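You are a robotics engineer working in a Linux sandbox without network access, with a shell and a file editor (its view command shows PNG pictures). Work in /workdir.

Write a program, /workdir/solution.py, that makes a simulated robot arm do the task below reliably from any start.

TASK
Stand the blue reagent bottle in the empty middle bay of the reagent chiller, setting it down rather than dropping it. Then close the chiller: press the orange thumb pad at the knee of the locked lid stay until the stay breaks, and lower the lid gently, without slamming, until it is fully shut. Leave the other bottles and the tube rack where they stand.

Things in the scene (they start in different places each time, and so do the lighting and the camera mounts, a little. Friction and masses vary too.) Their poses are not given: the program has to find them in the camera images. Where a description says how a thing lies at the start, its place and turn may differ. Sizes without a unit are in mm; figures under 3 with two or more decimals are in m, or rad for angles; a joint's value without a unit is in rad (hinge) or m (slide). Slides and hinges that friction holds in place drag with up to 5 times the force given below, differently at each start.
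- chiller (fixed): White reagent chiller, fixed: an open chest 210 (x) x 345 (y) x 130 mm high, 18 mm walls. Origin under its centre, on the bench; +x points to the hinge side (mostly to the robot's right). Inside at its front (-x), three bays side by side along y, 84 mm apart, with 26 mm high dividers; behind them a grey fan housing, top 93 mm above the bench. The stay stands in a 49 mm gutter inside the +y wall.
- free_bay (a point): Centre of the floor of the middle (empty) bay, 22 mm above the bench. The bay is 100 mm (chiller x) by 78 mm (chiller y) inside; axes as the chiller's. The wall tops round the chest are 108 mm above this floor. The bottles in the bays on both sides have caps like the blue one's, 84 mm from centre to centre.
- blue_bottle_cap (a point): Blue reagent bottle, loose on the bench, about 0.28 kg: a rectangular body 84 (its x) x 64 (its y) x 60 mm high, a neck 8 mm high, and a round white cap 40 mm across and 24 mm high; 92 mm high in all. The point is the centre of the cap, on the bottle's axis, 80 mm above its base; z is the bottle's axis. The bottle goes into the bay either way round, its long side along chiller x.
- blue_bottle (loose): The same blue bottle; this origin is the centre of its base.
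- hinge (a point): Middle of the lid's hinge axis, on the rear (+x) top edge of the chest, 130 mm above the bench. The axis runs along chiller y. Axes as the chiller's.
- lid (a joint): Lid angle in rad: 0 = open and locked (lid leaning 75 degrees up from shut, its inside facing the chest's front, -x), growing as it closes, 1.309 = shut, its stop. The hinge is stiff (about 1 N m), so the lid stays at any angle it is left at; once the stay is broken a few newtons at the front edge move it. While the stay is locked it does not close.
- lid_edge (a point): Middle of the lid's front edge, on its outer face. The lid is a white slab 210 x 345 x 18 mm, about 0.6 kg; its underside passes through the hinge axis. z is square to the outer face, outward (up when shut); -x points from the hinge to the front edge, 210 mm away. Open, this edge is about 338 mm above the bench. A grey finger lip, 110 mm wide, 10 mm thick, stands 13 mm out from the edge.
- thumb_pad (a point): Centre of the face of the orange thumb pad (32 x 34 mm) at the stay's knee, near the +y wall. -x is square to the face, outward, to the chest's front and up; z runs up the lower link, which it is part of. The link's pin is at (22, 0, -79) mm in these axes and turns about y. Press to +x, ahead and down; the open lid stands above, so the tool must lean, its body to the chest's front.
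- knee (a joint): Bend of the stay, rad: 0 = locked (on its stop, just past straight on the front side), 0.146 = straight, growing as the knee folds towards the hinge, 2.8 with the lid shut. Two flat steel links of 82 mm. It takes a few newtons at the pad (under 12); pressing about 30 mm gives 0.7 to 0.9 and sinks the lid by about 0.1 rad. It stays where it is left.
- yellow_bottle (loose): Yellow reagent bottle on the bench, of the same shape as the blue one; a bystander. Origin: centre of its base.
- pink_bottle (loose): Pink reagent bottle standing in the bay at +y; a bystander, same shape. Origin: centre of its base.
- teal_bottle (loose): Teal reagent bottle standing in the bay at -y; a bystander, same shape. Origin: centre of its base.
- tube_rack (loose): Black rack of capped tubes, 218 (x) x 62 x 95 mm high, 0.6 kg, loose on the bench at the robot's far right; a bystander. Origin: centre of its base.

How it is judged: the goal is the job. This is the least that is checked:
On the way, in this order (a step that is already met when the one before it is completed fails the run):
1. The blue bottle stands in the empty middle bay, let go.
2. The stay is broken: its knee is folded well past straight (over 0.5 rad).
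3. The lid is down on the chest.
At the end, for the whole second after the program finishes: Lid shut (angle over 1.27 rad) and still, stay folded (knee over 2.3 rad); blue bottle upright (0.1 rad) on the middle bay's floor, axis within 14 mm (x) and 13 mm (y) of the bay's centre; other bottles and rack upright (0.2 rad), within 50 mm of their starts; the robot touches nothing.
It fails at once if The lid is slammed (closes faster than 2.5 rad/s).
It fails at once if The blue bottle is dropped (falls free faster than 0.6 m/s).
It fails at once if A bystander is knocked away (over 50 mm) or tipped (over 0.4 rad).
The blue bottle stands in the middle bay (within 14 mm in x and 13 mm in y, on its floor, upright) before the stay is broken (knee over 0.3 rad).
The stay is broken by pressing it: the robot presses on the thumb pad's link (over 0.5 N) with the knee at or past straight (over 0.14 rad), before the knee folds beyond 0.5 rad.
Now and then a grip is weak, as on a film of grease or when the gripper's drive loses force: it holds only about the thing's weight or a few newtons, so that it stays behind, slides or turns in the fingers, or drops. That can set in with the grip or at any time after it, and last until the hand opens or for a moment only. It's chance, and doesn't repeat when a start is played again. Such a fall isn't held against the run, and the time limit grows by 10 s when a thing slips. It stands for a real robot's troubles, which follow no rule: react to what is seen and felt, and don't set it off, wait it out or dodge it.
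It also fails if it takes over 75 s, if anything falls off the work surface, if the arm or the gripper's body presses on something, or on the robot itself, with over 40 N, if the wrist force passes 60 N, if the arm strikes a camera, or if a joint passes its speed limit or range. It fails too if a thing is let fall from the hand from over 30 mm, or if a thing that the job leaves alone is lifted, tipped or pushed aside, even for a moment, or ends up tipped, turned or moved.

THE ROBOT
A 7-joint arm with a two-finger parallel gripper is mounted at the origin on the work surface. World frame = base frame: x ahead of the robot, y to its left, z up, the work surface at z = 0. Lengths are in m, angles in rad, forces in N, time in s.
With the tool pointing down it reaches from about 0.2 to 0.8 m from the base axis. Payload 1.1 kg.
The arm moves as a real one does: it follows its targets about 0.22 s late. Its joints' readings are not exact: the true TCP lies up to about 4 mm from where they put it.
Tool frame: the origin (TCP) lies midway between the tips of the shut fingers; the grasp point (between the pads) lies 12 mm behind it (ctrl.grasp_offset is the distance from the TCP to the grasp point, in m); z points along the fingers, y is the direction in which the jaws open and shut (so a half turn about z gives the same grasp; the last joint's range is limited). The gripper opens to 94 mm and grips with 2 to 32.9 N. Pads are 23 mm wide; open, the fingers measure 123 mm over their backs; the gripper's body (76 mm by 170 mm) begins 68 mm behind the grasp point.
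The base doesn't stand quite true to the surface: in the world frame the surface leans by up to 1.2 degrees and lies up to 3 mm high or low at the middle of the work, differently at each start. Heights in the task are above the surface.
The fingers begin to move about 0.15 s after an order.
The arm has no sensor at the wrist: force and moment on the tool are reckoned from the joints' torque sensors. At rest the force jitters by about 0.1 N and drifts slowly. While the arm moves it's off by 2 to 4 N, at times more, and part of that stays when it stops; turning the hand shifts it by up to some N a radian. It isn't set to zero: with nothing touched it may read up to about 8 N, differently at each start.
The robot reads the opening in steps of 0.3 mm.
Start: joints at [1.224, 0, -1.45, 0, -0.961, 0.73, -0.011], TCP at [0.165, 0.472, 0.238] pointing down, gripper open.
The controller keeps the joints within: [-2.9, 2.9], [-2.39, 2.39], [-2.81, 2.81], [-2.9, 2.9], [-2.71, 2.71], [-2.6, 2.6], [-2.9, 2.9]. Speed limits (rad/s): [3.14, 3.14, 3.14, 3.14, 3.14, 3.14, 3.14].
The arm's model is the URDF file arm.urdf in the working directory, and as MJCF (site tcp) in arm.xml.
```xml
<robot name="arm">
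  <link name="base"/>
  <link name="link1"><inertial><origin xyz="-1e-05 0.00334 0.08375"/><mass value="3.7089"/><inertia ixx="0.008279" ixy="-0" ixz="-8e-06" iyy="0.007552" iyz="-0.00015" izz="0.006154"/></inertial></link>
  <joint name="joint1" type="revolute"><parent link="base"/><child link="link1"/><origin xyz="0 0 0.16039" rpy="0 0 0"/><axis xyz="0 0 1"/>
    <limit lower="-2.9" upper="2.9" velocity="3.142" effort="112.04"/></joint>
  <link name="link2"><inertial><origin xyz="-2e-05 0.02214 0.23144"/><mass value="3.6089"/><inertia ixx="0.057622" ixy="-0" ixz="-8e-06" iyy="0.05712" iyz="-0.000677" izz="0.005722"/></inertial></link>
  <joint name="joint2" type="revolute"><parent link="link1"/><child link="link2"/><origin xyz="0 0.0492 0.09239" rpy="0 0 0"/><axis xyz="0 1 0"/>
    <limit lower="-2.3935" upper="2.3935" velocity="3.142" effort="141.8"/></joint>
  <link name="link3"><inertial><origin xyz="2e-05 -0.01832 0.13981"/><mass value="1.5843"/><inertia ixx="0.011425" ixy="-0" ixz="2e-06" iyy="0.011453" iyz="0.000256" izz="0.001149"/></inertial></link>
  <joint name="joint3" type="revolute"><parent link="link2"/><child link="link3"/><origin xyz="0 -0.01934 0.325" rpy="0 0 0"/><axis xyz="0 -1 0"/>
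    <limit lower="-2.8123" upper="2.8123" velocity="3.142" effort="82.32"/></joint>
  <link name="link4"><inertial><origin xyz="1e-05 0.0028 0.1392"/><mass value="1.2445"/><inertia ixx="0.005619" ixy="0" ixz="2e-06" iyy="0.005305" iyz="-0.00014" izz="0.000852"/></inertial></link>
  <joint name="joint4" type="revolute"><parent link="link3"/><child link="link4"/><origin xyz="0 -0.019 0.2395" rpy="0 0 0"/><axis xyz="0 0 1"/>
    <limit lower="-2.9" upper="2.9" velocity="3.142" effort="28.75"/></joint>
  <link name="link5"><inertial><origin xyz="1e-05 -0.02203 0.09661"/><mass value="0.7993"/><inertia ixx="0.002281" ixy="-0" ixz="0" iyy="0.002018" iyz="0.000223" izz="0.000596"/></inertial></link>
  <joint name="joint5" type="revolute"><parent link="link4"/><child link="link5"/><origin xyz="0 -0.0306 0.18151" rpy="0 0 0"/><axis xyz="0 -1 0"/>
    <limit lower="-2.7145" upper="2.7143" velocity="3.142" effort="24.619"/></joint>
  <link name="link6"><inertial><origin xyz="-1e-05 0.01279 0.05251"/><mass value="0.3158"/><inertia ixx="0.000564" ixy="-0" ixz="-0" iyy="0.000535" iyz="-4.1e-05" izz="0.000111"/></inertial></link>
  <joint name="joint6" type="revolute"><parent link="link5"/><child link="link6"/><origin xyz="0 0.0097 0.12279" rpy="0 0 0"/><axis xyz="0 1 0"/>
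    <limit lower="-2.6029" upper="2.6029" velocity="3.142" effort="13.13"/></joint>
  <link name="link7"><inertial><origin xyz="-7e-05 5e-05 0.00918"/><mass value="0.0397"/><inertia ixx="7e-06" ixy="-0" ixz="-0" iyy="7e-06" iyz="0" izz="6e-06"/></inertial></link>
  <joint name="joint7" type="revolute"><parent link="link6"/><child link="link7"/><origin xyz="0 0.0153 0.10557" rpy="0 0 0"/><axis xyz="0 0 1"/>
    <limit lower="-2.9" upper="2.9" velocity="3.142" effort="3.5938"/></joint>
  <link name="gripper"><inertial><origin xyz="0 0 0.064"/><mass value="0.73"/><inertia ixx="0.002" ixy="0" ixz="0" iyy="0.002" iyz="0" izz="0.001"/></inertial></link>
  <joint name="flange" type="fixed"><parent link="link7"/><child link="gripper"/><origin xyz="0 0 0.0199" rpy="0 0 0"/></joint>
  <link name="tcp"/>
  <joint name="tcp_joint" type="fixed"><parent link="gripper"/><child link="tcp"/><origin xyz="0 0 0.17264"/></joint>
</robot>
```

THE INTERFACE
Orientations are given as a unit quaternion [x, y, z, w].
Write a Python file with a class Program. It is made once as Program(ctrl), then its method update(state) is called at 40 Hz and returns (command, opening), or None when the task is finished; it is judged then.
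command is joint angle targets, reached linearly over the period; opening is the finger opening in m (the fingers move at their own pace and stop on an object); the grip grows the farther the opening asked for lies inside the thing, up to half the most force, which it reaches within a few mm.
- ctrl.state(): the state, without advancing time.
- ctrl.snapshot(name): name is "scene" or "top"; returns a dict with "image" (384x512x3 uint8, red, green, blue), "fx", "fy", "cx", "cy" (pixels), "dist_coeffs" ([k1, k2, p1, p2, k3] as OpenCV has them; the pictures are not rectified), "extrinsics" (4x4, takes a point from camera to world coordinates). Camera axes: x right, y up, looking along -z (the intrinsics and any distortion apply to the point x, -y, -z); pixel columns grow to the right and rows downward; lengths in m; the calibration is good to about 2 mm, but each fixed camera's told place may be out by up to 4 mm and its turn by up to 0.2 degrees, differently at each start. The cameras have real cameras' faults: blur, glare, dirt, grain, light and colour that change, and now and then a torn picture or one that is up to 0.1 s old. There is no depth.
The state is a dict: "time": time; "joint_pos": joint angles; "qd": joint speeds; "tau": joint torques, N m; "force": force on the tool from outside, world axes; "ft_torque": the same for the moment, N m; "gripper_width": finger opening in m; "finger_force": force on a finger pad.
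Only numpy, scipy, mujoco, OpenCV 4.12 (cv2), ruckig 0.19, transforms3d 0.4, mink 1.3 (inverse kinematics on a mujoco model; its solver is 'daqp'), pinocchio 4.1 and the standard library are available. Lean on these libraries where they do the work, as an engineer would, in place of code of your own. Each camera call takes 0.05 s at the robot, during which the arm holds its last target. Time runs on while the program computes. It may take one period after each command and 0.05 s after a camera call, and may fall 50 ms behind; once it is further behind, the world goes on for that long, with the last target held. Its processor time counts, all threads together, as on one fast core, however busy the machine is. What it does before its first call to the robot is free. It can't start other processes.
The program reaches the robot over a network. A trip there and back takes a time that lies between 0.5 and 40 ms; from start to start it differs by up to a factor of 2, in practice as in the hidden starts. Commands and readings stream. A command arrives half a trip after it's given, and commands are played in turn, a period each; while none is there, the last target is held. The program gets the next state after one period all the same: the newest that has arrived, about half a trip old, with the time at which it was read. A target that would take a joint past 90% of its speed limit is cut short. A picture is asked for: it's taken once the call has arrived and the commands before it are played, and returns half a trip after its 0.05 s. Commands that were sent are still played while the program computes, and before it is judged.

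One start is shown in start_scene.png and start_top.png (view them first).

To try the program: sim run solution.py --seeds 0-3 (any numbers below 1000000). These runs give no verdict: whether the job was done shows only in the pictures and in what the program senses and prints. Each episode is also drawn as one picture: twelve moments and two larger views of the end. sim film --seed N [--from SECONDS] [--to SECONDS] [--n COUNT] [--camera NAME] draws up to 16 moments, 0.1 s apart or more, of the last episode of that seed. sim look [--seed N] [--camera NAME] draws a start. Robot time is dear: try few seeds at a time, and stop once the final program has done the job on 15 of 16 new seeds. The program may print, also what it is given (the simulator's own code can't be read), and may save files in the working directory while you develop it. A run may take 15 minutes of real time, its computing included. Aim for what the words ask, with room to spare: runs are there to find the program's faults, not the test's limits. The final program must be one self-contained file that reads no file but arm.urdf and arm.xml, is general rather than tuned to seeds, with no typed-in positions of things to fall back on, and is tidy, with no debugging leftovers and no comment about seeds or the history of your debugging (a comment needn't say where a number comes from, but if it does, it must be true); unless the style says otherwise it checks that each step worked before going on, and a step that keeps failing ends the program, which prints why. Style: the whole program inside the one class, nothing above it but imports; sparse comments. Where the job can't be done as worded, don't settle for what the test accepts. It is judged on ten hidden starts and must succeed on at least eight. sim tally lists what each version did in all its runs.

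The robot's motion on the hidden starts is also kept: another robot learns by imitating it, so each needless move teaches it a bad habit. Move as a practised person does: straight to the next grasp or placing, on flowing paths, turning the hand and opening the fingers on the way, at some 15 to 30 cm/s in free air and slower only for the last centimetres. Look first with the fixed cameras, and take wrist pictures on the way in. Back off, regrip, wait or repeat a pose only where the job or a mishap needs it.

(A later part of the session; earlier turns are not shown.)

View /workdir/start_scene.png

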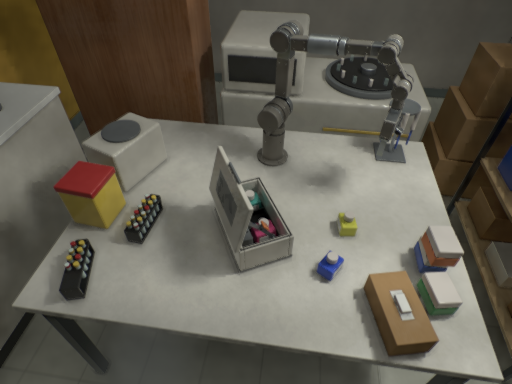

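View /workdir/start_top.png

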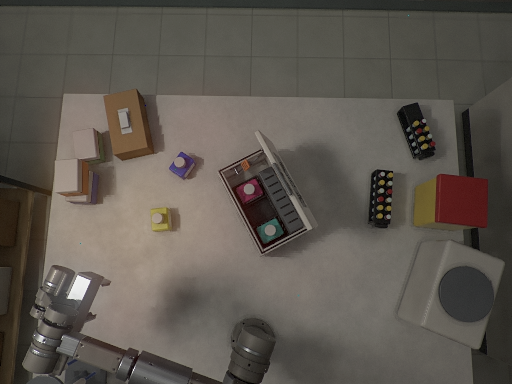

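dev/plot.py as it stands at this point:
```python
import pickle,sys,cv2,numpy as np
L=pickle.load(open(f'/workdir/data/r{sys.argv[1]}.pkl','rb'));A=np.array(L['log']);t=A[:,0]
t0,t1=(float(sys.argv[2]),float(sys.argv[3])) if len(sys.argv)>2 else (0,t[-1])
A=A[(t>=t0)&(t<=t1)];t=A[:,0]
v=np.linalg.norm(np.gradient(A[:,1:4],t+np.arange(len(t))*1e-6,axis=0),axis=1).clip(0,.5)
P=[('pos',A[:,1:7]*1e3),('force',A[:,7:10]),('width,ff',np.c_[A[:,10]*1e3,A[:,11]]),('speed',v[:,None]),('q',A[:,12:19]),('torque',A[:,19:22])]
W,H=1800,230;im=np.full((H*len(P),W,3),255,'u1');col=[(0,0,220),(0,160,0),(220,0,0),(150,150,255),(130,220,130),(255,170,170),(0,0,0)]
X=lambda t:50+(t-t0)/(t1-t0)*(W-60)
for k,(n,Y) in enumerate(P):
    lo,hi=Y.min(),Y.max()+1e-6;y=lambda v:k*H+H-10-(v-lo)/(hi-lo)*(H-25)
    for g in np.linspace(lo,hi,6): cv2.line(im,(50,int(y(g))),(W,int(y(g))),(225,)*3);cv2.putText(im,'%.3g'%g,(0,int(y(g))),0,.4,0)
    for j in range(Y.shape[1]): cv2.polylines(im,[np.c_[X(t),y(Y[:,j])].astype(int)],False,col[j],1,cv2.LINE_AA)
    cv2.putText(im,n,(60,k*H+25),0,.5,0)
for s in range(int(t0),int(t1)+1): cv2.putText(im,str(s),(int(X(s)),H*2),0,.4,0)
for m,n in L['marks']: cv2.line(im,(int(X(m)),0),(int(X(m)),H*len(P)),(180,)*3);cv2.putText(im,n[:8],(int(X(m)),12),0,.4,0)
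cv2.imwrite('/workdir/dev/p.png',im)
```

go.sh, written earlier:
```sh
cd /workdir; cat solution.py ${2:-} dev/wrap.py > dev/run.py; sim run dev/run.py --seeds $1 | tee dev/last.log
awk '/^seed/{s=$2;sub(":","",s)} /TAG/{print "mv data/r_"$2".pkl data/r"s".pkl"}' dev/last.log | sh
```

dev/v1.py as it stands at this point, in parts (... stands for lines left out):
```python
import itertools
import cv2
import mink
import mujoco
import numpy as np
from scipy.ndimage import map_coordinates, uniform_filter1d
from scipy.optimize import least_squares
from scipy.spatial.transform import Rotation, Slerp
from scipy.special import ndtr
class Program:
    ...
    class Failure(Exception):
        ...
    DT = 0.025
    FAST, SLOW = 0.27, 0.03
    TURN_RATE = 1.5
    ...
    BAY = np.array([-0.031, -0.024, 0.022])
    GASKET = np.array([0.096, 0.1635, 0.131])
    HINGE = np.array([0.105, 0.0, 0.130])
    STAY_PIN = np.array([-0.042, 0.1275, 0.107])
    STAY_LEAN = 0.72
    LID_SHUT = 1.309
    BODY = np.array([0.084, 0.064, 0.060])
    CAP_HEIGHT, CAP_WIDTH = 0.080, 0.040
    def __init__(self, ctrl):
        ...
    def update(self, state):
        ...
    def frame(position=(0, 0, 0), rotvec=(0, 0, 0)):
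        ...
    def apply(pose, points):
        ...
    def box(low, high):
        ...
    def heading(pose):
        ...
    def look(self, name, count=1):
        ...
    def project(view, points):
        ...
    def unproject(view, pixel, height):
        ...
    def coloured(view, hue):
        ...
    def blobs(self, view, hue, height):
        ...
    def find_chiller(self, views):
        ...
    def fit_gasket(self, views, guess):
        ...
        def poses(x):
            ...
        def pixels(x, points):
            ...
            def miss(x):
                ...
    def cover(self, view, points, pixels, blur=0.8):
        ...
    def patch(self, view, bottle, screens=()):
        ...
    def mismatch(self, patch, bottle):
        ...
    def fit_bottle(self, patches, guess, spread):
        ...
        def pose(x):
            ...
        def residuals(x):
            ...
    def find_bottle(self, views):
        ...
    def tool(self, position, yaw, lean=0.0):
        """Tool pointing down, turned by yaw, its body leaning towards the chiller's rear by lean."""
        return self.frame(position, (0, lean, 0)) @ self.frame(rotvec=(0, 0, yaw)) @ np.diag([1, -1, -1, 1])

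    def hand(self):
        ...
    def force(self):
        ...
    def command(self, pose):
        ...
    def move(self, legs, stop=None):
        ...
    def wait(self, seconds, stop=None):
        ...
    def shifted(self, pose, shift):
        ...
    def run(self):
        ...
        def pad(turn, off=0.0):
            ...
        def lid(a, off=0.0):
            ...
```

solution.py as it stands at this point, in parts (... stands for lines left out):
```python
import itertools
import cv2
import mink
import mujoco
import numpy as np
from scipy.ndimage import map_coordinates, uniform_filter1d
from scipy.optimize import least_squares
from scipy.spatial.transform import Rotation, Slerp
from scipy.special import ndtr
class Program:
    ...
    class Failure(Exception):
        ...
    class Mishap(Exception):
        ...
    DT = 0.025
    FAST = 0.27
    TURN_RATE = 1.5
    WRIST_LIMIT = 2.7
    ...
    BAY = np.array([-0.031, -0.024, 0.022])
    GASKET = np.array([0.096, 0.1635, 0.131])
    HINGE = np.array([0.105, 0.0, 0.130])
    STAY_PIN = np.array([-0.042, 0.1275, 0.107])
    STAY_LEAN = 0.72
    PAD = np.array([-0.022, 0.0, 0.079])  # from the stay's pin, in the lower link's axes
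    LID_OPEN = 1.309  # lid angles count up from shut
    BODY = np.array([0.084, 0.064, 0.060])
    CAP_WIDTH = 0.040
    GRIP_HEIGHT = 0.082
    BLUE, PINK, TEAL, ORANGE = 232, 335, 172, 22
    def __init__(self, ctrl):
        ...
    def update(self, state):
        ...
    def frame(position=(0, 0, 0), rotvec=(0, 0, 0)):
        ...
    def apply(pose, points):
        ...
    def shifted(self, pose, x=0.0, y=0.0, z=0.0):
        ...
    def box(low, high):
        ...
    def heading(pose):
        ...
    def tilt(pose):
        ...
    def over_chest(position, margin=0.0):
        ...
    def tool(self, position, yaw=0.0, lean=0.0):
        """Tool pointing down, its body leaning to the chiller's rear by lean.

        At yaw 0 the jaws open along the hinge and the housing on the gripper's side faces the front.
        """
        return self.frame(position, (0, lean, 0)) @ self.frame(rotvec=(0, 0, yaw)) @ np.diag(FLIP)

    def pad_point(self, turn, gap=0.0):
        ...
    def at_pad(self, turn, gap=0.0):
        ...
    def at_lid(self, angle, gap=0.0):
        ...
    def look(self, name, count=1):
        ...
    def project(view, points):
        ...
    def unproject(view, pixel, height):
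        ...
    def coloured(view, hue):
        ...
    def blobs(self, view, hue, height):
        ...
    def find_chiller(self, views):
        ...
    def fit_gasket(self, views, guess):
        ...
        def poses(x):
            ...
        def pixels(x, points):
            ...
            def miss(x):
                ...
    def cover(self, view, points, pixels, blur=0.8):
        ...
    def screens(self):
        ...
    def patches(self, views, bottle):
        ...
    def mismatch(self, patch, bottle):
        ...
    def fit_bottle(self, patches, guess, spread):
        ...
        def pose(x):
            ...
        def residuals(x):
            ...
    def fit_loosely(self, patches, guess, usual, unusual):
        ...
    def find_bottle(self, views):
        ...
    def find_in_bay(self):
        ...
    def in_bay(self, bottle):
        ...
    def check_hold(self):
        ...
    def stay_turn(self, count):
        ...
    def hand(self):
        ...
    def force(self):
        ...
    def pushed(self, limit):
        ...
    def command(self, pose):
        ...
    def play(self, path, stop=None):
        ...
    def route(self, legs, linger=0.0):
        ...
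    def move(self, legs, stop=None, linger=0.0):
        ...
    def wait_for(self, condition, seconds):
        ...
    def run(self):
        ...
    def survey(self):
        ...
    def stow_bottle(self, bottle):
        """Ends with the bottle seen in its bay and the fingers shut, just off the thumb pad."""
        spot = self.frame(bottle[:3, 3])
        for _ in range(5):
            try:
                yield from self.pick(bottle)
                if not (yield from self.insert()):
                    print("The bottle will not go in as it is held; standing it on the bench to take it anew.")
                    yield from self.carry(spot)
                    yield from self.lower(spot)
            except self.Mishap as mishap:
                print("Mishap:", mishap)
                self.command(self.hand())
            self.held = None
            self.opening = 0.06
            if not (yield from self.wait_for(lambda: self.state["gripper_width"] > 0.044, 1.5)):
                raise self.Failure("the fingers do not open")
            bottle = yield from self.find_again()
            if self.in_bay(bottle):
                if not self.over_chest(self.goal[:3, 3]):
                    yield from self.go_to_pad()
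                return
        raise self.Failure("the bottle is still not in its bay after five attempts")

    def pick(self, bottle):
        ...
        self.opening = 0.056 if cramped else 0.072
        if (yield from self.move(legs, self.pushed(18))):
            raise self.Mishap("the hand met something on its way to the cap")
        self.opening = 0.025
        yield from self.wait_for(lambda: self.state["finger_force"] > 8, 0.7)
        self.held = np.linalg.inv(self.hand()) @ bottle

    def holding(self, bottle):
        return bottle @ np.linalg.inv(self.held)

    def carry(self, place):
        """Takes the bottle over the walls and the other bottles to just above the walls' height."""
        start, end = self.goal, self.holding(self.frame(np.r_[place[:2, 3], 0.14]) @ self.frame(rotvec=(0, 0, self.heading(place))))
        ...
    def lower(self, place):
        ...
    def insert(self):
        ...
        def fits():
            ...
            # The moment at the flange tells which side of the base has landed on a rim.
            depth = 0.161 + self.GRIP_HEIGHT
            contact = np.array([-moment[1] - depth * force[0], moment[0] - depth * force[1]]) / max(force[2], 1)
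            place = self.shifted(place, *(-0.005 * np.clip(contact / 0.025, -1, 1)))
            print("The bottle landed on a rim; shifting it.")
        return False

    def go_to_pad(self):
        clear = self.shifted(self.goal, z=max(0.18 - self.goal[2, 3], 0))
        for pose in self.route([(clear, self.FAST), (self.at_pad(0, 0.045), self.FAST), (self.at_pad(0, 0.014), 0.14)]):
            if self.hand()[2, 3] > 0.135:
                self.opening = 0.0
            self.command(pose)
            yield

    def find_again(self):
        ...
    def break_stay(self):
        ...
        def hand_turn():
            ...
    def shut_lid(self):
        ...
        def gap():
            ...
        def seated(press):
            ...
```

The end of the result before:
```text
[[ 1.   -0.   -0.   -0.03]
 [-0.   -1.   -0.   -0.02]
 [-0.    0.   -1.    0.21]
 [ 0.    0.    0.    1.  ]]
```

```bash
cd /workdir; python - <<'E'
s=open('solution.py').read()
s=s.replace("np.diag(FLIP)","np.diag([1, -1, -1, 1])")
a=s.index("    def holding(self");b=s.index("    def go_to_pad")
s=s[:a]+'''    def carry(self, seat):
        """Takes the bottle over walls and bottles, to hang just higher than the walls above the tool pose seat."""
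        start, end = self.goal, self.shifted(seat, z=0.14 - (seat @ self.held)[2, 3])
        height = (start @ self.held)[2, 3]
        way = end[:2, 3] - start[:2, 3]
        legs = [(self.shifted(start, z=0.015), 0.12)] if height < 0.06 else []
        if np.linalg.norm(way) > 0.04:
            rise = 0.15 if self.over_chest(start[:3, 3], 0.11) else 0.11
            legs += [(self.shifted(start, z=max(rise - height, 0)), self.FAST),
                     (self.shifted(start, *(0.03 * way / np.linalg.norm(way)), 0.16 - height), self.FAST),
                     (self.shifted(end, z=0.02), self.FAST)]
        yield from self.move(legs + [(end, 0.15)], linger=0.2)

    def lower(self, seat):
        """Lowers the bottle until it bears on something. Returns the force and moment of that contact."""
        force, moment = self.force(), self.state["ft_torque"]
        legs = [(self.shifted(seat, z=height), speed)
                for height, speed in ((0.10, 0.15), (0.04, 0.18), (0.008, 0.065), (-0.007, 0.025))]
        yield from self.move(legs, lambda: self.force()[2] - force[2] > 7, linger=0.3)
        return self.force() - force, (self.state["ft_torque"] - moment) @ self.chiller[:3, :3]

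    def seat_at(self, place):
        """The tool pose that stands the held bottle at the place, or None if the hand would foul the lid there."""
        seat = place @ np.linalg.inv(self.held)
        return seat if abs(self.heading(seat)) < 0.35 and self.tilt(seat) < 0.12 else None

    def insert(self):
        """True once the held bottle stands on the bay's floor."""
        place = self.frame(self.BAY)
        for _ in range(3):
            if self.seat_at(place) is not None:
                yield from self.carry(self.seat_at(place))
                self.check_hold()
            if self.seat_at(place) is None:
                break
            force, moment = yield from self.lower(self.seat_at(place))
            if (self.hand() @ self.held)[2, 3] < self.BAY[2] + 0.013:
                return True
            print("The bottle landed on a rim; shifting it.")
            # The moment about the flange tells which side of the base bears.
            depth = self.model.site("tcp").pos[2] + self.held[2, 3]
            contact = np.array([-moment[1] - depth * force[0], moment[0] - depth * force[1]]) / max(force[2], 1)
            place = self.shifted(place, *(-0.005 * np.clip(contact / 0.025, -1, 1)))
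        return False

'''+s[b:]
s=s.replace("spot = self.frame(bottle[:3, 3])","spot = self.tool(bottle[:3, 3] + (0, 0, self.GRIP_HEIGHT - self.ctrl.grasp_offset))")
open('solution.py','w').write(s)

s=open('dev/wrap.py').read()
s+='''
def _wrap(n):
    f=getattr(Base,n)
    def g(s,*a,**k):
        s.L['marks'].append((s.state['time'],n))
        r=yield from f(s,*a,**k)
        if n=='lower': print('%.1f lower z'%s.state['time'],((s.hand()@s.held)[:3,3]*1e3).round(1),r[0].round(1),r[1].round(2))
        if n=='pick': print('%.1f pick'%s.state['time'],(a[0][:3,3]*1e3).round(1),'yaw %.2f'%s.heading(s.goal),'ff %.1f w %.1f'%(s.state['finger_force'],s.state['gripper_width']*1e3))
        if n=='shut_lid': s.ctrl.snapshot('top');s.ctrl.snapshot('scene');print('lowest',round(min(l[3] for l in s.L['log'][-80:])*1e3,1))
        return r
    setattr(Program,n,g)
for n in 'pick carry lower go_to_pad find_again break_stay shut_lid'.split(): _wrap(n)
def _fit(s,p,g,sp):
    B,e=Base.fit_bottle(s,p,g,sp);print('   fit',[q[0]['name'] for q in p],(g[:3,3]*1e3).round(1),'->',(B[:3,3]*1e3).round(1),'yaw %.1f tilt %.1f e %.2f'%(np.degrees(s.heading(B)),np.degrees(s.tilt(B)),e));return B,e
Program.fit_bottle=_fit
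def _st(s,c):
    r=Base.stay_turn(s,c);print('   stay %.2f'%r);return r
Program.stay_turn=_st
'''
open('dev/wrap.py','w').write(s)
E
bash dev/go.sh 2-7; python dev/plot.py 3
```

View /workdir/dev/p.png

```text
seed 2: ran (18.32 s, 0.13 s of it while the program computed)
  peaks (forces smoothed over 0.04 s; joint_speed as a share of its limit): {'wrist_N': 17.67, 'joint_speed': 0.32}
  printed:
       fit ['top', 'scene'] [-478.3  104.8    0. ] -> [-4.841e+02  1.097e+02  4.000e-01] yaw 158.2 tilt 0.0 e 0.10
       fit ['top', 'scene'] [-478.3  104.8    0. ] -> [-484.1  109.6    0.7] yaw -21.6 tilt 0.0 e 0.10
    3.1 pick [-484.1  109.6    0.7] yaw -0.38 ff 16.5 w 39.2
       fit ['scene'] [-31.5 -23.8 143.5] -> [-32.6 -23.7 143. ] yaw -0.0 tilt 0.1 e 0.03
    7.9 lower z [-29.9 -24.2  23.3] [ 2.1 -4.4 10.5] [-0.48 -0.31  0.01]
       fit ['top'] [-31. -24.  22.] -> [-28.  -19.1  22. ] yaw 0.8 tilt 0.0 e 0.09
       stay 0.36
    lowest 142.4
    Done: the bottle is in its bay and the lid is shut.
    TAG 0.278144
seed 3: ran (17.49 s, 0.15 s of it while the program computed)
  peaks (forces smoothed over 0.04 s; joint_speed as a share of its limit): {'wrist_N': 16.86, 'joint_speed': 0.56}
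  printed:
       fit ['top', 'scene'] [-295.6   68.4    0. ] -> [-294.7   63.4    0.3] yaw 114.7 tilt 0.0 e 0.07
       fit ['top', 'scene'] [-295.6   68.4    0. ] -> [-294.7   63.4    0.3] yaw 114.7 tilt 0.0 e 0.07
    3.1 pick [-294.7   63.4    0.3] yaw -1.14 ff 16.5 w 39.5
       fit ['scene'] [-30.1 -23.2 146.9] -> [-29.4 -23.4 148.5] yaw -0.3 tilt 0.4 e 0.09
    7.1 lower z [-30.2 -24.2  24.9] [ 2.9 -4.7 10.2] [-0.69 -0.4  -0.06]
       fit ['top'] [-31. -24.  22.] -> [-28.7 -21.9  22. ] yaw 0.7 tilt 0.0 e 0.04
       stay 0.34
    lowest 144.4
    Done: the bottle is in its bay and the lid is shut.
    TAG 0.268923
seed 4: ran (17.64 s, 0.17 s of it while the program computed)
  peaks (forces smoothed over 0.04 s; joint_speed as a share of its limit): {'wrist_N': 15.66, 'joint_speed': 0.36}
  printed:
       fit ['top', 'scene'] [-502.8  -82.2    0. ] -> [-507.5  -78.8    1.2] yaw 128.1 tilt 0.0 e 0.05
       fit ['top', 'scene'] [-502.8  -82.2    0. ] -> [-507.5  -78.8    1.2] yaw 128.2 tilt 0.0 e 0.05
    2.7 pick [-507.5  -78.8    1.2] yaw -0.90 ff 16.4 w 39.5
       fit ['scene'] [-33.  -24.  143.1] -> [-34.3 -24.2 148.2] yaw -0.1 tilt 0.1 e 0.05
    7.3 lower z [-30.8 -23.6  29.7] [-1.2  0.6 12.2] [-0.26  0.26 -0.07]
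       fit ['top'] [-31. -24.  22.] -> [-29.5 -24.6  22. ] yaw -0.2 tilt 0.0 e 0.04
       stay 0.42
    lowest 146.4
    Done: the bottle is in its bay and the lid is shut.
    TAG 0.292848
seed 5: ran (17.58 s, 0.07 s of it while the program computed)
  peaks (forces smoothed over 0.04 s; joint_speed as a share of its limit): {'wrist_N': 21.58, 'joint_speed': 0.49}
  printed:
       fit ['top', 'scene'] [-428.2   31.3    0. ] -> [-429.9   34.3    2.7] yaw 99.1 tilt 0.0 e 0.06
       fit ['top', 'scene'] [-428.2   31.3    0. ] -> [-429.9   34.3    2.7] yaw 99.0 tilt 0.0 e 0.06
    2.9 pick [-429.9   34.3    2.7] yaw -1.41 ff 16.5 w 39.5
       fit ['scene'] [-32.8 -23.1 144.8] -> [-32.4 -23.3 150.8] yaw -0.2 tilt 0.3 e 0.27
       fit ['scene'] [-32.4 -23.3 150.8] -> [-33.1 -23.2 151. ] yaw -0.5 tilt 1.2 e 0.27
    7.2 lower z [-29.4 -24.7  29.5] [ 0.1 -5.7 13. ] [-0.83  0.07  0.24]
       fit ['top'] [-31. -24.  22.] -> [-28.7 -25.9  22. ] yaw -0.9 tilt 0.0 e 0.04
       stay 0.44
    lowest 145.3
    Done: the bottle is in its bay and the lid is shut.
    TAG 0.284976
seed 6: ran (17.77 s, 0.16 s of it while the program computed)
  peaks (forces smoothed over 0.04 s; joint_speed as a share of its limit): {'wrist_N': 16.75, 'joint_speed': 0.36}
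  printed:
       fit ['top', 'scene'] [-296.9  133.     0. ] -> [-300.   136.5   -0.3] yaw 22.6 tilt 0.0 e 0.05
       fit ['top', 'scene'] [-296.9  133.     0. ] -> [-300.   136.5   -0.3] yaw 22.6 tilt 0.0 e 0.05
    3.3 pick [-300.   136.5   -0.3] yaw 0.39 ff 16.5 w 39.5
       fit ['scene'] [-32.4 -23.6 141.2] -> [-31.2 -23.7 142.8] yaw 0.1 tilt 0.1 e 0.13
    7.4 lower z [-30.6 -24.   24.2] [ 1.3 -2.5 10. ] [-0.48 -0.1   0.04]
       fit ['top'] [-31. -24.  22.] -> [-30.8 -21.3  22. ] yaw -0.4 tilt 0.0 e 0.09
       stay 0.42
    lowest 146.0
    Done: the bottle is in its bay and the lid is shut.
    TAG 0.332653
seed 7: ran (17.62 s, 0.24 s of it while the program computed)
  peaks (forces smoothed over 0.04 s; joint_speed as a share of its limit): {'wrist_N': 25.32, 'joint_speed': 0.32}
  printed:
       fit ['top', 'scene'] [-368.9   65.4    0. ] -> [-371.1   65.6    3.3] yaw -13.1 tilt 0.0 e 0.04
       fit ['top', 'scene'] [-368.9   65.4    0. ] -> [-371.1   65.6    3.3] yaw 166.9 tilt 0.0 e 0.04
    3.0 pick [-371.1   65.6    3.3] yaw -0.23 ff 16.5 w 39.5
       fit ['scene'] [-31.9 -23.6 143.4] -> [-32.4 -23.8 146.9] yaw -0.0 tilt 0.2 e 0.08
    7.2 lower z [-30.3 -23.9  26.1] [-0.4 -2.6 14.4] [-0.63  0.02  0.01]
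       fit ['top'] [-31. -24.  22.] -> [-29.  -21.8  22. ] yaw 0.3 tilt 0.0 e 0.07
       stay 0.40
    lowest 145.6
    Done: the bottle is in its bay and the lid is shut.
    TAG 0.259983
seed 2 drawn, picture: /workdir/pics/film_20_2.png
seed 3 drawn, picture: /workdir/pics/film_20_3.png
seed 4 drawn, picture: /workdir/pics/film_20_4.png
seed 5 drawn, picture: /workdir/pics/film_20_5.png
seed 6 drawn, picture: /workdir/pics/film_20_6.png
seed 7 drawn, picture: /workdir/pics/film_20_7.png
6 run
```

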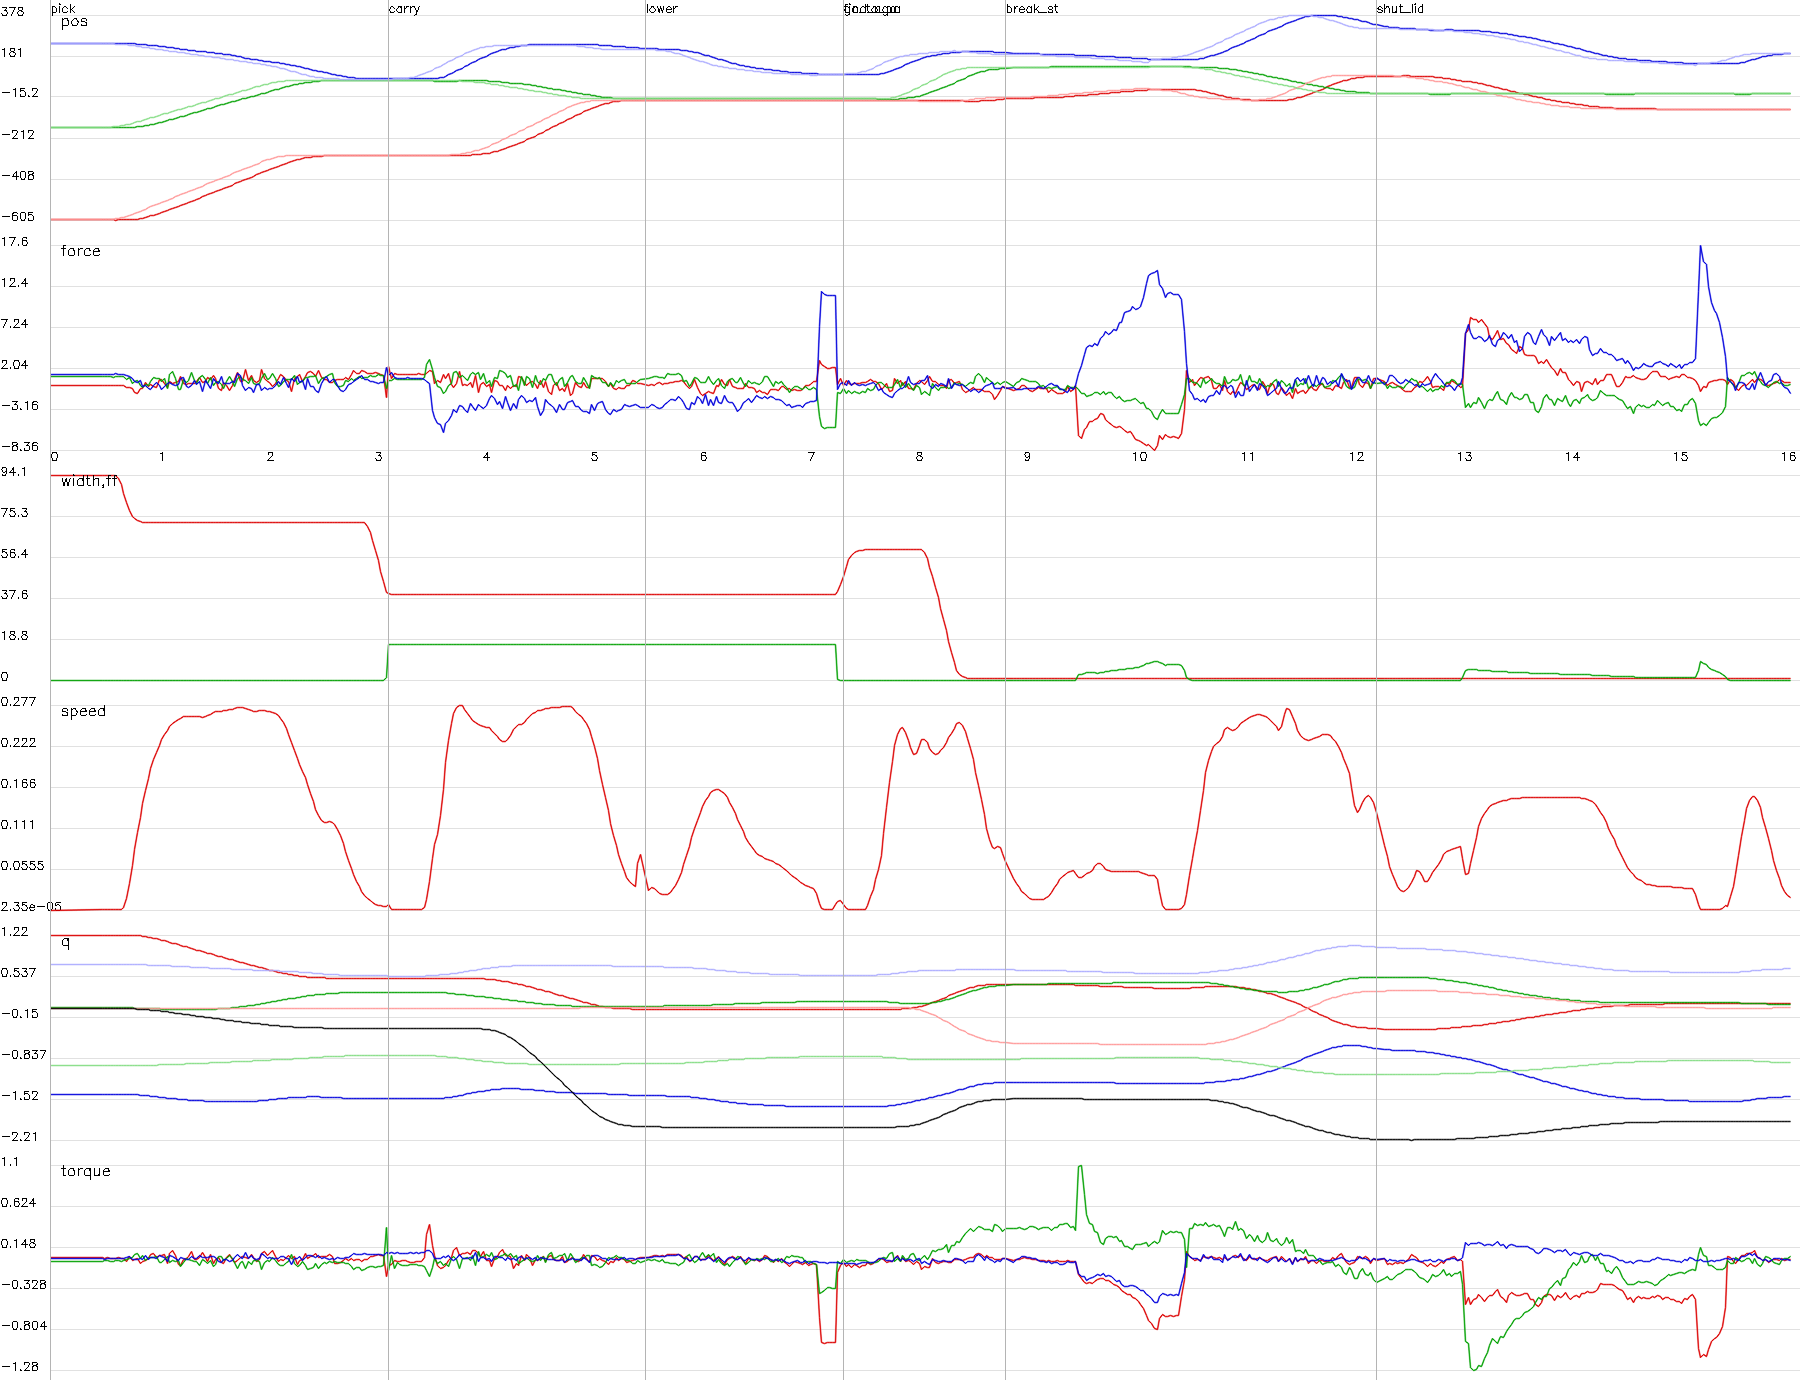

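```bash
cd /workdir; sed -i 's/self.BAY\[2\] + 0.013/self.BAY[2] + 0.016/; s/(0.008, 0.065)/(0.011, 0.065)/' solution.py
cat > dev/inj.py <<'E'

P0=Program
class Program(P0):
    done=False
    def seat_at(s,place):
        r=P0.seat_at(s,place)
        if MODE[0]=='rim' and r is not None and not getattr(s,'touched',False): r=s.shifted(r,*MODE[1])
        return r
    def lower(s,seat):
        r=yield from P0.lower(s,seat)
        return r
    def update(s,st):
        r=P0.update(s,st)
        if r and MODE[0]=='drop' and s.held is not None and not s.done:
            b=(s.hand()@s.held)[:3,3]
            if MODE[1](b): s.done=True;s.until=st['time']+.15;print('INJECT',b)
        if r and s.done and st['time']<s.until: return r[0],.05
        return r
E
t(){ (echo "MODE=$2"; cat dev/inj.py) > dev/inj_.py; bash dev/go.sh $1 dev/inj_.py | grep -v 'drawn\|TAG\| run$'; }
t 20 "('rim',(0,.011))"; t 21 "('rim',(0,-.012))"; t 22 "('drop',lambda b:b[2]>.003)"; t 23 "('drop',lambda b:b[2]>.14)"; t 24 "('drop',lambda b:b[0]>-.05 and b[2]<.135)"
```

```text
seed 20: ran (37.04 s, 0.17 s of it while the program computed)
  peaks (forces smoothed over 0.04 s; joint_speed as a share of its limit): {'wrist_N': 27.3, 'joint_speed': 0.32}
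  printed:
       fit ['top', 'scene'] [-289.    72.6    0. ] -> [-290.9   75.6   -0.5] yaw -3.2 tilt 0.0 e 0.04
       fit ['top', 'scene'] [-289.    72.6    0. ] -> [-290.9   75.6   -0.5] yaw -3.2 tilt 0.0 e 0.04
    3.2 pick [-290.9   75.6   -0.5] yaw -0.06 ff 16.5 w 39.5
       fit ['scene'] [-30.2 -13.1 143.8] -> [-29.4 -13.4 147.1] yaw -0.0 tilt 0.3 e 0.05
    6.6 lower z [-30.9 -13.3  52.8] [ 3.  -4.3 17. ] [-0.96 -0.16  0.24]
    The bottle landed on a rim; shifting it.
       fit ['scene'] [-26.  -14.  138.5] -> [-25.9 -14.  136.1] yaw -0.0 tilt 0.0 e 0.06
    9.0 lower z [-26.  -14.6  48.8] [ 1.3 -9.6 20. ] [-1.6   0.02  0.2 ]
    The bottle landed on a rim; shifting it.
       fit ['scene'] [-22.6 -18.9 138.4] -> [-22.9 -19.  138. ] yaw -0.0 tilt 0.0 e 0.07
    11.3 lower z [-22.5 -19.1  47.7] [ 0.6 -5.5 18.9] [-1.04  0.01  0.03]
    The bottle landed on a rim; shifting it.
    The bottle will not go in as it is held; standing it on the bench to take it anew.
    15.5 lower z [-2.912e+02  7.560e+01  1.000e-01] [ 0.5 -0.4  9.4] [-0.41  0.08  0.08]
       fit ['scene'] [-264.7   75.6    0. ] -> [-292.    78.8   -0.7] yaw 0.2 tilt 0.0 e 0.05
       fit ['scene'] [-264.7   75.6    0. ] -> [-2.887e+02  8.100e+01  1.000e-01] yaw 87.7 tilt 0.0 e 0.33
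       fit ['scene'] [-2.887e+02  8.100e+01  1.000e-01] -> [-284.2   96.9    2.3] yaw 86.1 tilt 12.0 e 0.27
    18.0 pick [-292.    78.8   -0.7] yaw 0.00 ff 16.5 w 39.5
       fit ['scene'] [-30.9 -12.7 144.5] -> [-29.4 -13.  147.7] yaw 0.0 tilt 0.3 e 0.06
    21.4 lower z [-30.6 -13.9  51.3] [ 1.4 -5.1 11.6] [-0.74 -0.13  0.09]
    The bottle landed on a rim; shifting it.
       fit ['scene'] [-27.6 -18.  138.4] -> [-27.8 -18.  138.4] yaw -0.0 tilt 0.0 e 0.06
    23.8 lower z [-27.3 -18.3  48.7] [ 1.7 -7.5 22.8] [-1.07 -0.29 -0.02]
    The bottle landed on a rim; shifting it.
       fit ['scene'] [-26.4 -23.  138.4] -> [-26.4 -23.1 138.4] yaw -0.0 tilt 0.0 e 0.06
    26.7 lower z [-26.2 -22.7  24.4] [-0.6  1.3 10.2] [-0.49  0.24 -0.06]
       fit ['top'] [-31. -24.  22.] -> [-25.2 -19.2  22. ] yaw 0.0 tilt 0.0 e 0.09
       stay 0.42
    lowest 144.7
    Done: the bottle is in its bay and the lid is shut.
seed 21: ran (20.89 s, 0.17 s of it while the program computed)
  peaks (forces smoothed over 0.04 s; joint_speed as a share of its limit): {'wrist_N': 27.02, 'joint_speed': 0.3}
  printed:
       fit ['top', 'scene'] [-252.1  142.     0. ] -> [-254.1  145.5    0.4] yaw 159.3 tilt 0.0 e 0.04
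       fit ['top', 'scene'] [-252.1  142.     0. ] -> [-254.1  145.5    0.5] yaw -20.5 tilt 0.0 e 0.04
    3.8 pick [-254.1  145.5    0.5] yaw -0.36 ff 16.5 w 39.2
       fit ['scene'] [-32.1 -35.5 141.4] -> [-31.6 -35.4 139.1] yaw -0.1 tilt 0.1 e 0.10
    7.3 lower z [-31.  -35.   47.4] [-1.   2.4 13.5] [-0.54 -0.14 -0.29]
    The bottle landed on a rim; shifting it.
       fit ['scene'] [-35.6 -31.1 138.4] -> [-35.2 -31.1 138.7] yaw -0.0 tilt 0.0 e 0.09
    10.3 lower z [-36.4 -30.9  22.5] [-1.1 -1.4  9. ] [-0.58 -0.08 -0.1 ]
       fit ['top'] [-31. -24.  22.] -> [-35.7 -27.3  22. ] yaw 1.0 tilt 0.0 e 0.04
       stay 0.34
    lowest 142.4
    Done: the bottle is in its bay and the lid is shut.
seed 22: ran (21.22 s, 0.08 s of it while the program computed)
  peaks (forces smoothed over 0.04 s; joint_speed as a share of its limit): {'wrist_N': 27.89, 'joint_speed': 0.55}
  printed:
       fit ['top', 'scene'] [-470.    80.4    0. ] -> [-471.    83.5    2. ] yaw 48.4 tilt 0.0 e 0.04
       fit ['top', 'scene'] [-470.    80.4    0. ] -> [-471.    83.5    2. ] yaw 48.4 tilt 0.0 e 0.04
    2.9 pick [-471.    83.5    2. ] yaw 0.84 ff 16.5 w 39.2
    INJECT [-0.47033816  0.07913372  0.00315679]
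    Mishap: the bottle is not in the fingers
       fit ['scene'] [-461.4   72.8    0. ] -> [-460.1   83.9   -0.6] yaw 48.5 tilt 0.0 e 0.04
       fit ['scene'] [-461.4   72.8    0. ] -> [-460.1   84.1   -0.6] yaw 48.3 tilt 0.0 e 0.04
    6.1 pick [-460.1   83.9   -0.6] yaw 0.85 ff 16.5 w 39.5
       fit ['scene'] [-31.3 -22.1 144.4] -> [-30.  -22.3 148.2] yaw 0.1 tilt 0.3 e 0.06
    10.8 lower z [-30.8 -24.   25.9] [-1.  -2.1 10.4] [-0.33  0.22 -0.05]
       fit ['top'] [-31. -24.  22.] -> [-28.6 -22.4  22. ] yaw -0.0 tilt 0.0 e 0.06
       stay 0.36
    lowest 143.1
    Done: the bottle is in its bay and the lid is shut.
seed 23: ran (28.17 s, 0.21 s of it while the program computed)
  peaks (forces smoothed over 0.04 s; joint_speed as a share of its limit): {'wrist_N': 33.61, 'joint_speed': 0.5}
  printed:
       fit ['top', 'scene'] [-385.2   85.7    0. ] -> [-387.5   89.7   -1.8] yaw 67.7 tilt 0.0 e 0.03
       fit ['top', 'scene'] [-385.2   85.7    0. ] -> [-387.5   89.7   -1.8] yaw 67.8 tilt 0.0 e 0.03
    3.4 pick [-387.5   89.7   -1.8] yaw 1.18 ff 16.5 w 39.2
    INJECT [-0.35807944  0.08124244  0.14121172]
    Mishap: the bottle is not in the fingers
       fit ['scene'] [-277.3  135.     0. ] -> [-2.868e+02  1.138e+02 -2.000e-01] yaw 50.8 tilt 0.0 e 0.04
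       fit ['scene'] [-277.3  135.     0. ] -> [-2.868e+02  1.138e+02 -2.000e-01] yaw 50.7 tilt 0.0 e 0.04
    7.6 pick [-2.868e+02  1.138e+02 -2.000e-01] yaw 0.89 ff 16.4 w 39.2
       fit ['scene'] [-32.2 -23.5 142. ] -> [-33.4 -23.5 141.6] yaw 0.2 tilt 0.0 e 0.07
    11.7 lower z [-31.  -24.1  25.5] [ 0.1 -2.7  8.2] [-0.14  0.06 -0.13]
       fit ['top'] [-31. -24.  22.] -> [-30.4 -22.6  22. ] yaw -1.2 tilt 0.0 e 0.04
       stay 0.22
       stay 0.22
    The stay has not folded; pressing again.
       stay 0.56
    lowest 145.6
    Done: the bottle is in its bay and the lid is shut.
seed 24: ran (17.09 s, 0.11 s of it while the program computed)
  peaks (forces smoothed over 0.04 s; joint_speed as a share of its limit): {'wrist_N': 30.35, 'joint_speed': 0.42}
  printed:
       fit ['top', 'scene'] [-345.8  214.     0. ] -> [-351.3  220.3    2.9] yaw 116.0 tilt 0.0 e 0.04
       fit ['top', 'scene'] [-345.8  214.     0. ] -> [-351.3  220.3    2.9] yaw 116.0 tilt 0.0 e 0.04
    3.1 pick [-351.3  220.3    2.9] yaw -1.12 ff 16.5 w 39.5
       fit ['scene'] [-31.6 -23.4 143. ] -> [-34.6 -23.7 147.6] yaw -0.2 tilt 0.0 e 0.08
    INJECT [-0.03235568 -0.02306903  0.1338773 ]
    Mishap: the bottle is not in the fingers
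       fit ['top'] [-31. -24.  22.] -> [-23.8 -22.8  22. ] yaw -0.6 tilt 0.0 e 0.07
       stay 0.42
    lowest 147.8
    Done: the bottle is in its bay and the lid is shut.
```

```bash
cd /workdir; python dev/plot.py 23 12.5 27; python - <<'E'
import pickle,numpy as np
np.set_printoptions(precision=1,suppress=True,linewidth=200)
for s in (23,24):
  L=pickle.load(open(f'/workdir/data/r{s}.pkl','rb'));A=np.array(L['log']);t0=[t for t,n in L['marks'] if n=='break_stay'][0]
  for r in A[(A[:,0]>t0+.3)&(A[:,0]<t0+2.2)][::4]:print('%.2f'%r[0],r[1:4]*1e3,r[4:7]*1e3,r[7:10],'%.2f r %.1f'%(np.arctan2(r[1]+.042,r[3]-.107)-.72+.2716,1e3*np.hypot(r[1]+.042,r[3]-.107)))
E
```

View /workdir/dev/p.png

```text
13.70 [-16.3 126.6 190.9] [-12.6 127.5 186.3] [-2.7 -2.8 -2.5] -0.15 r 87.7
13.80 [-16.1 127.7 189.6] [ -8.6 127.5 183. ] [-2.2 -2.7 -2. ] -0.14 r 86.6
13.90 [-16.  129.5 188. ] [ -4.2 127.5 179.8] [-1.8 -2.9 -1.8] -0.14 r 85.1
14.00 [-14.2 131.2 186.1] [  0.5 127.5 176.9] [-1.6 -3.  -1.1] -0.11 r 83.8
14.10 [ -9.9 131.5 184. ] [  5.  127.5 173.9] [-13.4  -4.3   2.9] -0.05 r 83.5
14.20 [ -5.9 131.5 182.2] [  9.4 127.5 170.6] [-13.   -4.7   2.4] -0.00 r 83.4
14.30 [ -1.2 131.5 179.6] [ 13.5 127.5 167. ] [-11.6  -5.3   5.6] 0.06 r 83.3
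14.40 [  3.2 131.5 177. ] [ 17.4 127.5 163.1] [-12.9  -5.8   7.9] 0.12 r 83.3
14.50 [  7.5 131.5 174.1] [ 21.1 127.5 159. ] [-13.6  -5.7   9.6] 0.19 r 83.4
14.60 [ 11.7 131.5 171. ] [ 24.4 127.5 154.7] [-13.9  -6.   10.8] 0.25 r 83.5
14.70 [ 15.6 131.5 167.7] [ 27.4 127.5 150.3] [-14.4  -7.2  12.4] 0.31 r 83.6
14.80 [ 18.9 131.5 164.7] [ 18.  131.4 165.6] [-16.4  -8.3  17. ] 0.36 r 83.9
14.90 [ 20.4 131.5 163.4] [ 15.6 131.2 167.7] [-14.6  -7.7  15.3] 0.39 r 84.1
15.00 [ 20.4 131.5 163.4] [  8.1 130.4 174.3] [-14.2  -7.4  14.9] 0.39 r 84.1
15.10 [ 19.7 131.4 163.6] [ -3.7 128.6 186.1] [-1.6 -1.1 -1. ] 0.38 r 83.7
15.20 [ 14.2 128.  166.3] [-14.8 124.2 202.5] [-2.8 -2.1 -3.2] 0.31 r 81.7
15.30 [  4.  126.5 178.9] [-21.3 116.3 223.4] [-2.7 -2.2 -2.1] 0.12 r 85.3
15.40 [ -8.1 123.9 196.4] [-24.6 106.  247.1] [-3.3 -2.4 -1.3] -0.09 r 95.7
15.50 [-19.9 119.6 216.8] [-27.1  95.  271.7] [-4.3 -2.1 -1.2] -0.25 r 112.0
8.79 [-16.4 127.1 191.8] [-12.6 127.5 186.3] [2.  0.5 0.6] -0.16 r 88.5
8.89 [-16.3 128.5 190.8] [ -8.6 127.5 183.1] [ 2.2 -0.1  0.6] -0.15 r 87.7
8.99 [-16.3 130.5 189.7] [ -4.2 127.5 179.9] [ 1.2 -0.1  1.6] -0.15 r 86.6
9.09 [-14.2 131.3 187. ] [  0.4 127.5 176.9] [-0.  -0.2  1.5] -0.11 r 84.7
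9.19 [ -9.  129.9 182.7] [  5.  127.5 173.9] [ 0.8 -0.4  1.2] -0.04 r 82.6
9.29 [ -5.2 129.9 180.7] [  9.4 127.5 170.6] [-11.6  -3.2   9.6] 0.01 r 82.4
9.39 [ -1.  129.9 178.5] [ 13.5 127.5 167. ] [-9.4 -4.4 12.3] 0.07 r 82.4
9.49 [  3.7 129.9 175.8] [ 17.4 127.5 163.1] [-10.2  -4.6  14.1] 0.14 r 82.6
9.59 [  8.1 129.9 173. ] [ 21.  127.5 159. ] [-10.8  -4.7  15.4] 0.20 r 82.8
9.69 [ 12.2 129.9 169.9] [ 24.4 127.5 154.7] [-10.9  -5.1  17.5] 0.26 r 83.0
9.79 [ 16.1 129.9 166.7] [ 27.4 127.5 150.3] [-14.3  -7.6  21.5] 0.32 r 83.3
9.89 [ 19.3 129.9 164. ] [ 18.3 129.9 164.8] [-15.6  -8.4  26.3] 0.37 r 83.7
9.99 [ 20.7 130.  162.6] [ 15.9 129.8 166.9] [-13.7  -7.6  23.5] 0.40 r 83.9
10.09 [ 20.7 130.  162.7] [  8.5 129.3 173.6] [-13.1  -6.8  22.8] 0.40 r 83.9
10.19 [ 20.1 129.7 162.9] [ -3.3 128.  185.4] [ 0.8 -0.   2.1] 0.39 r 83.5
10.29 [ 15.4 126.  165.4] [-14.5 124.2 201.8] [ 0.4 -0.8 -0.4] 0.33 r 81.9
10.39 [  4.7 125.2 177. ] [-21.1 116.6 222.6] [ 0.4 -0.7 -0.7] 0.14 r 84.1
10.49 [ -7.5 123.3 194.5] [-24.5 106.3 246.3] [-0.1 -0.9  0.4] -0.07 r 94.1
10.59 [-19.1 118.8 215.1] [-27.   95.4 270.8] [ 0.9 -0.3  1.3] -0.24 r 110.5
```

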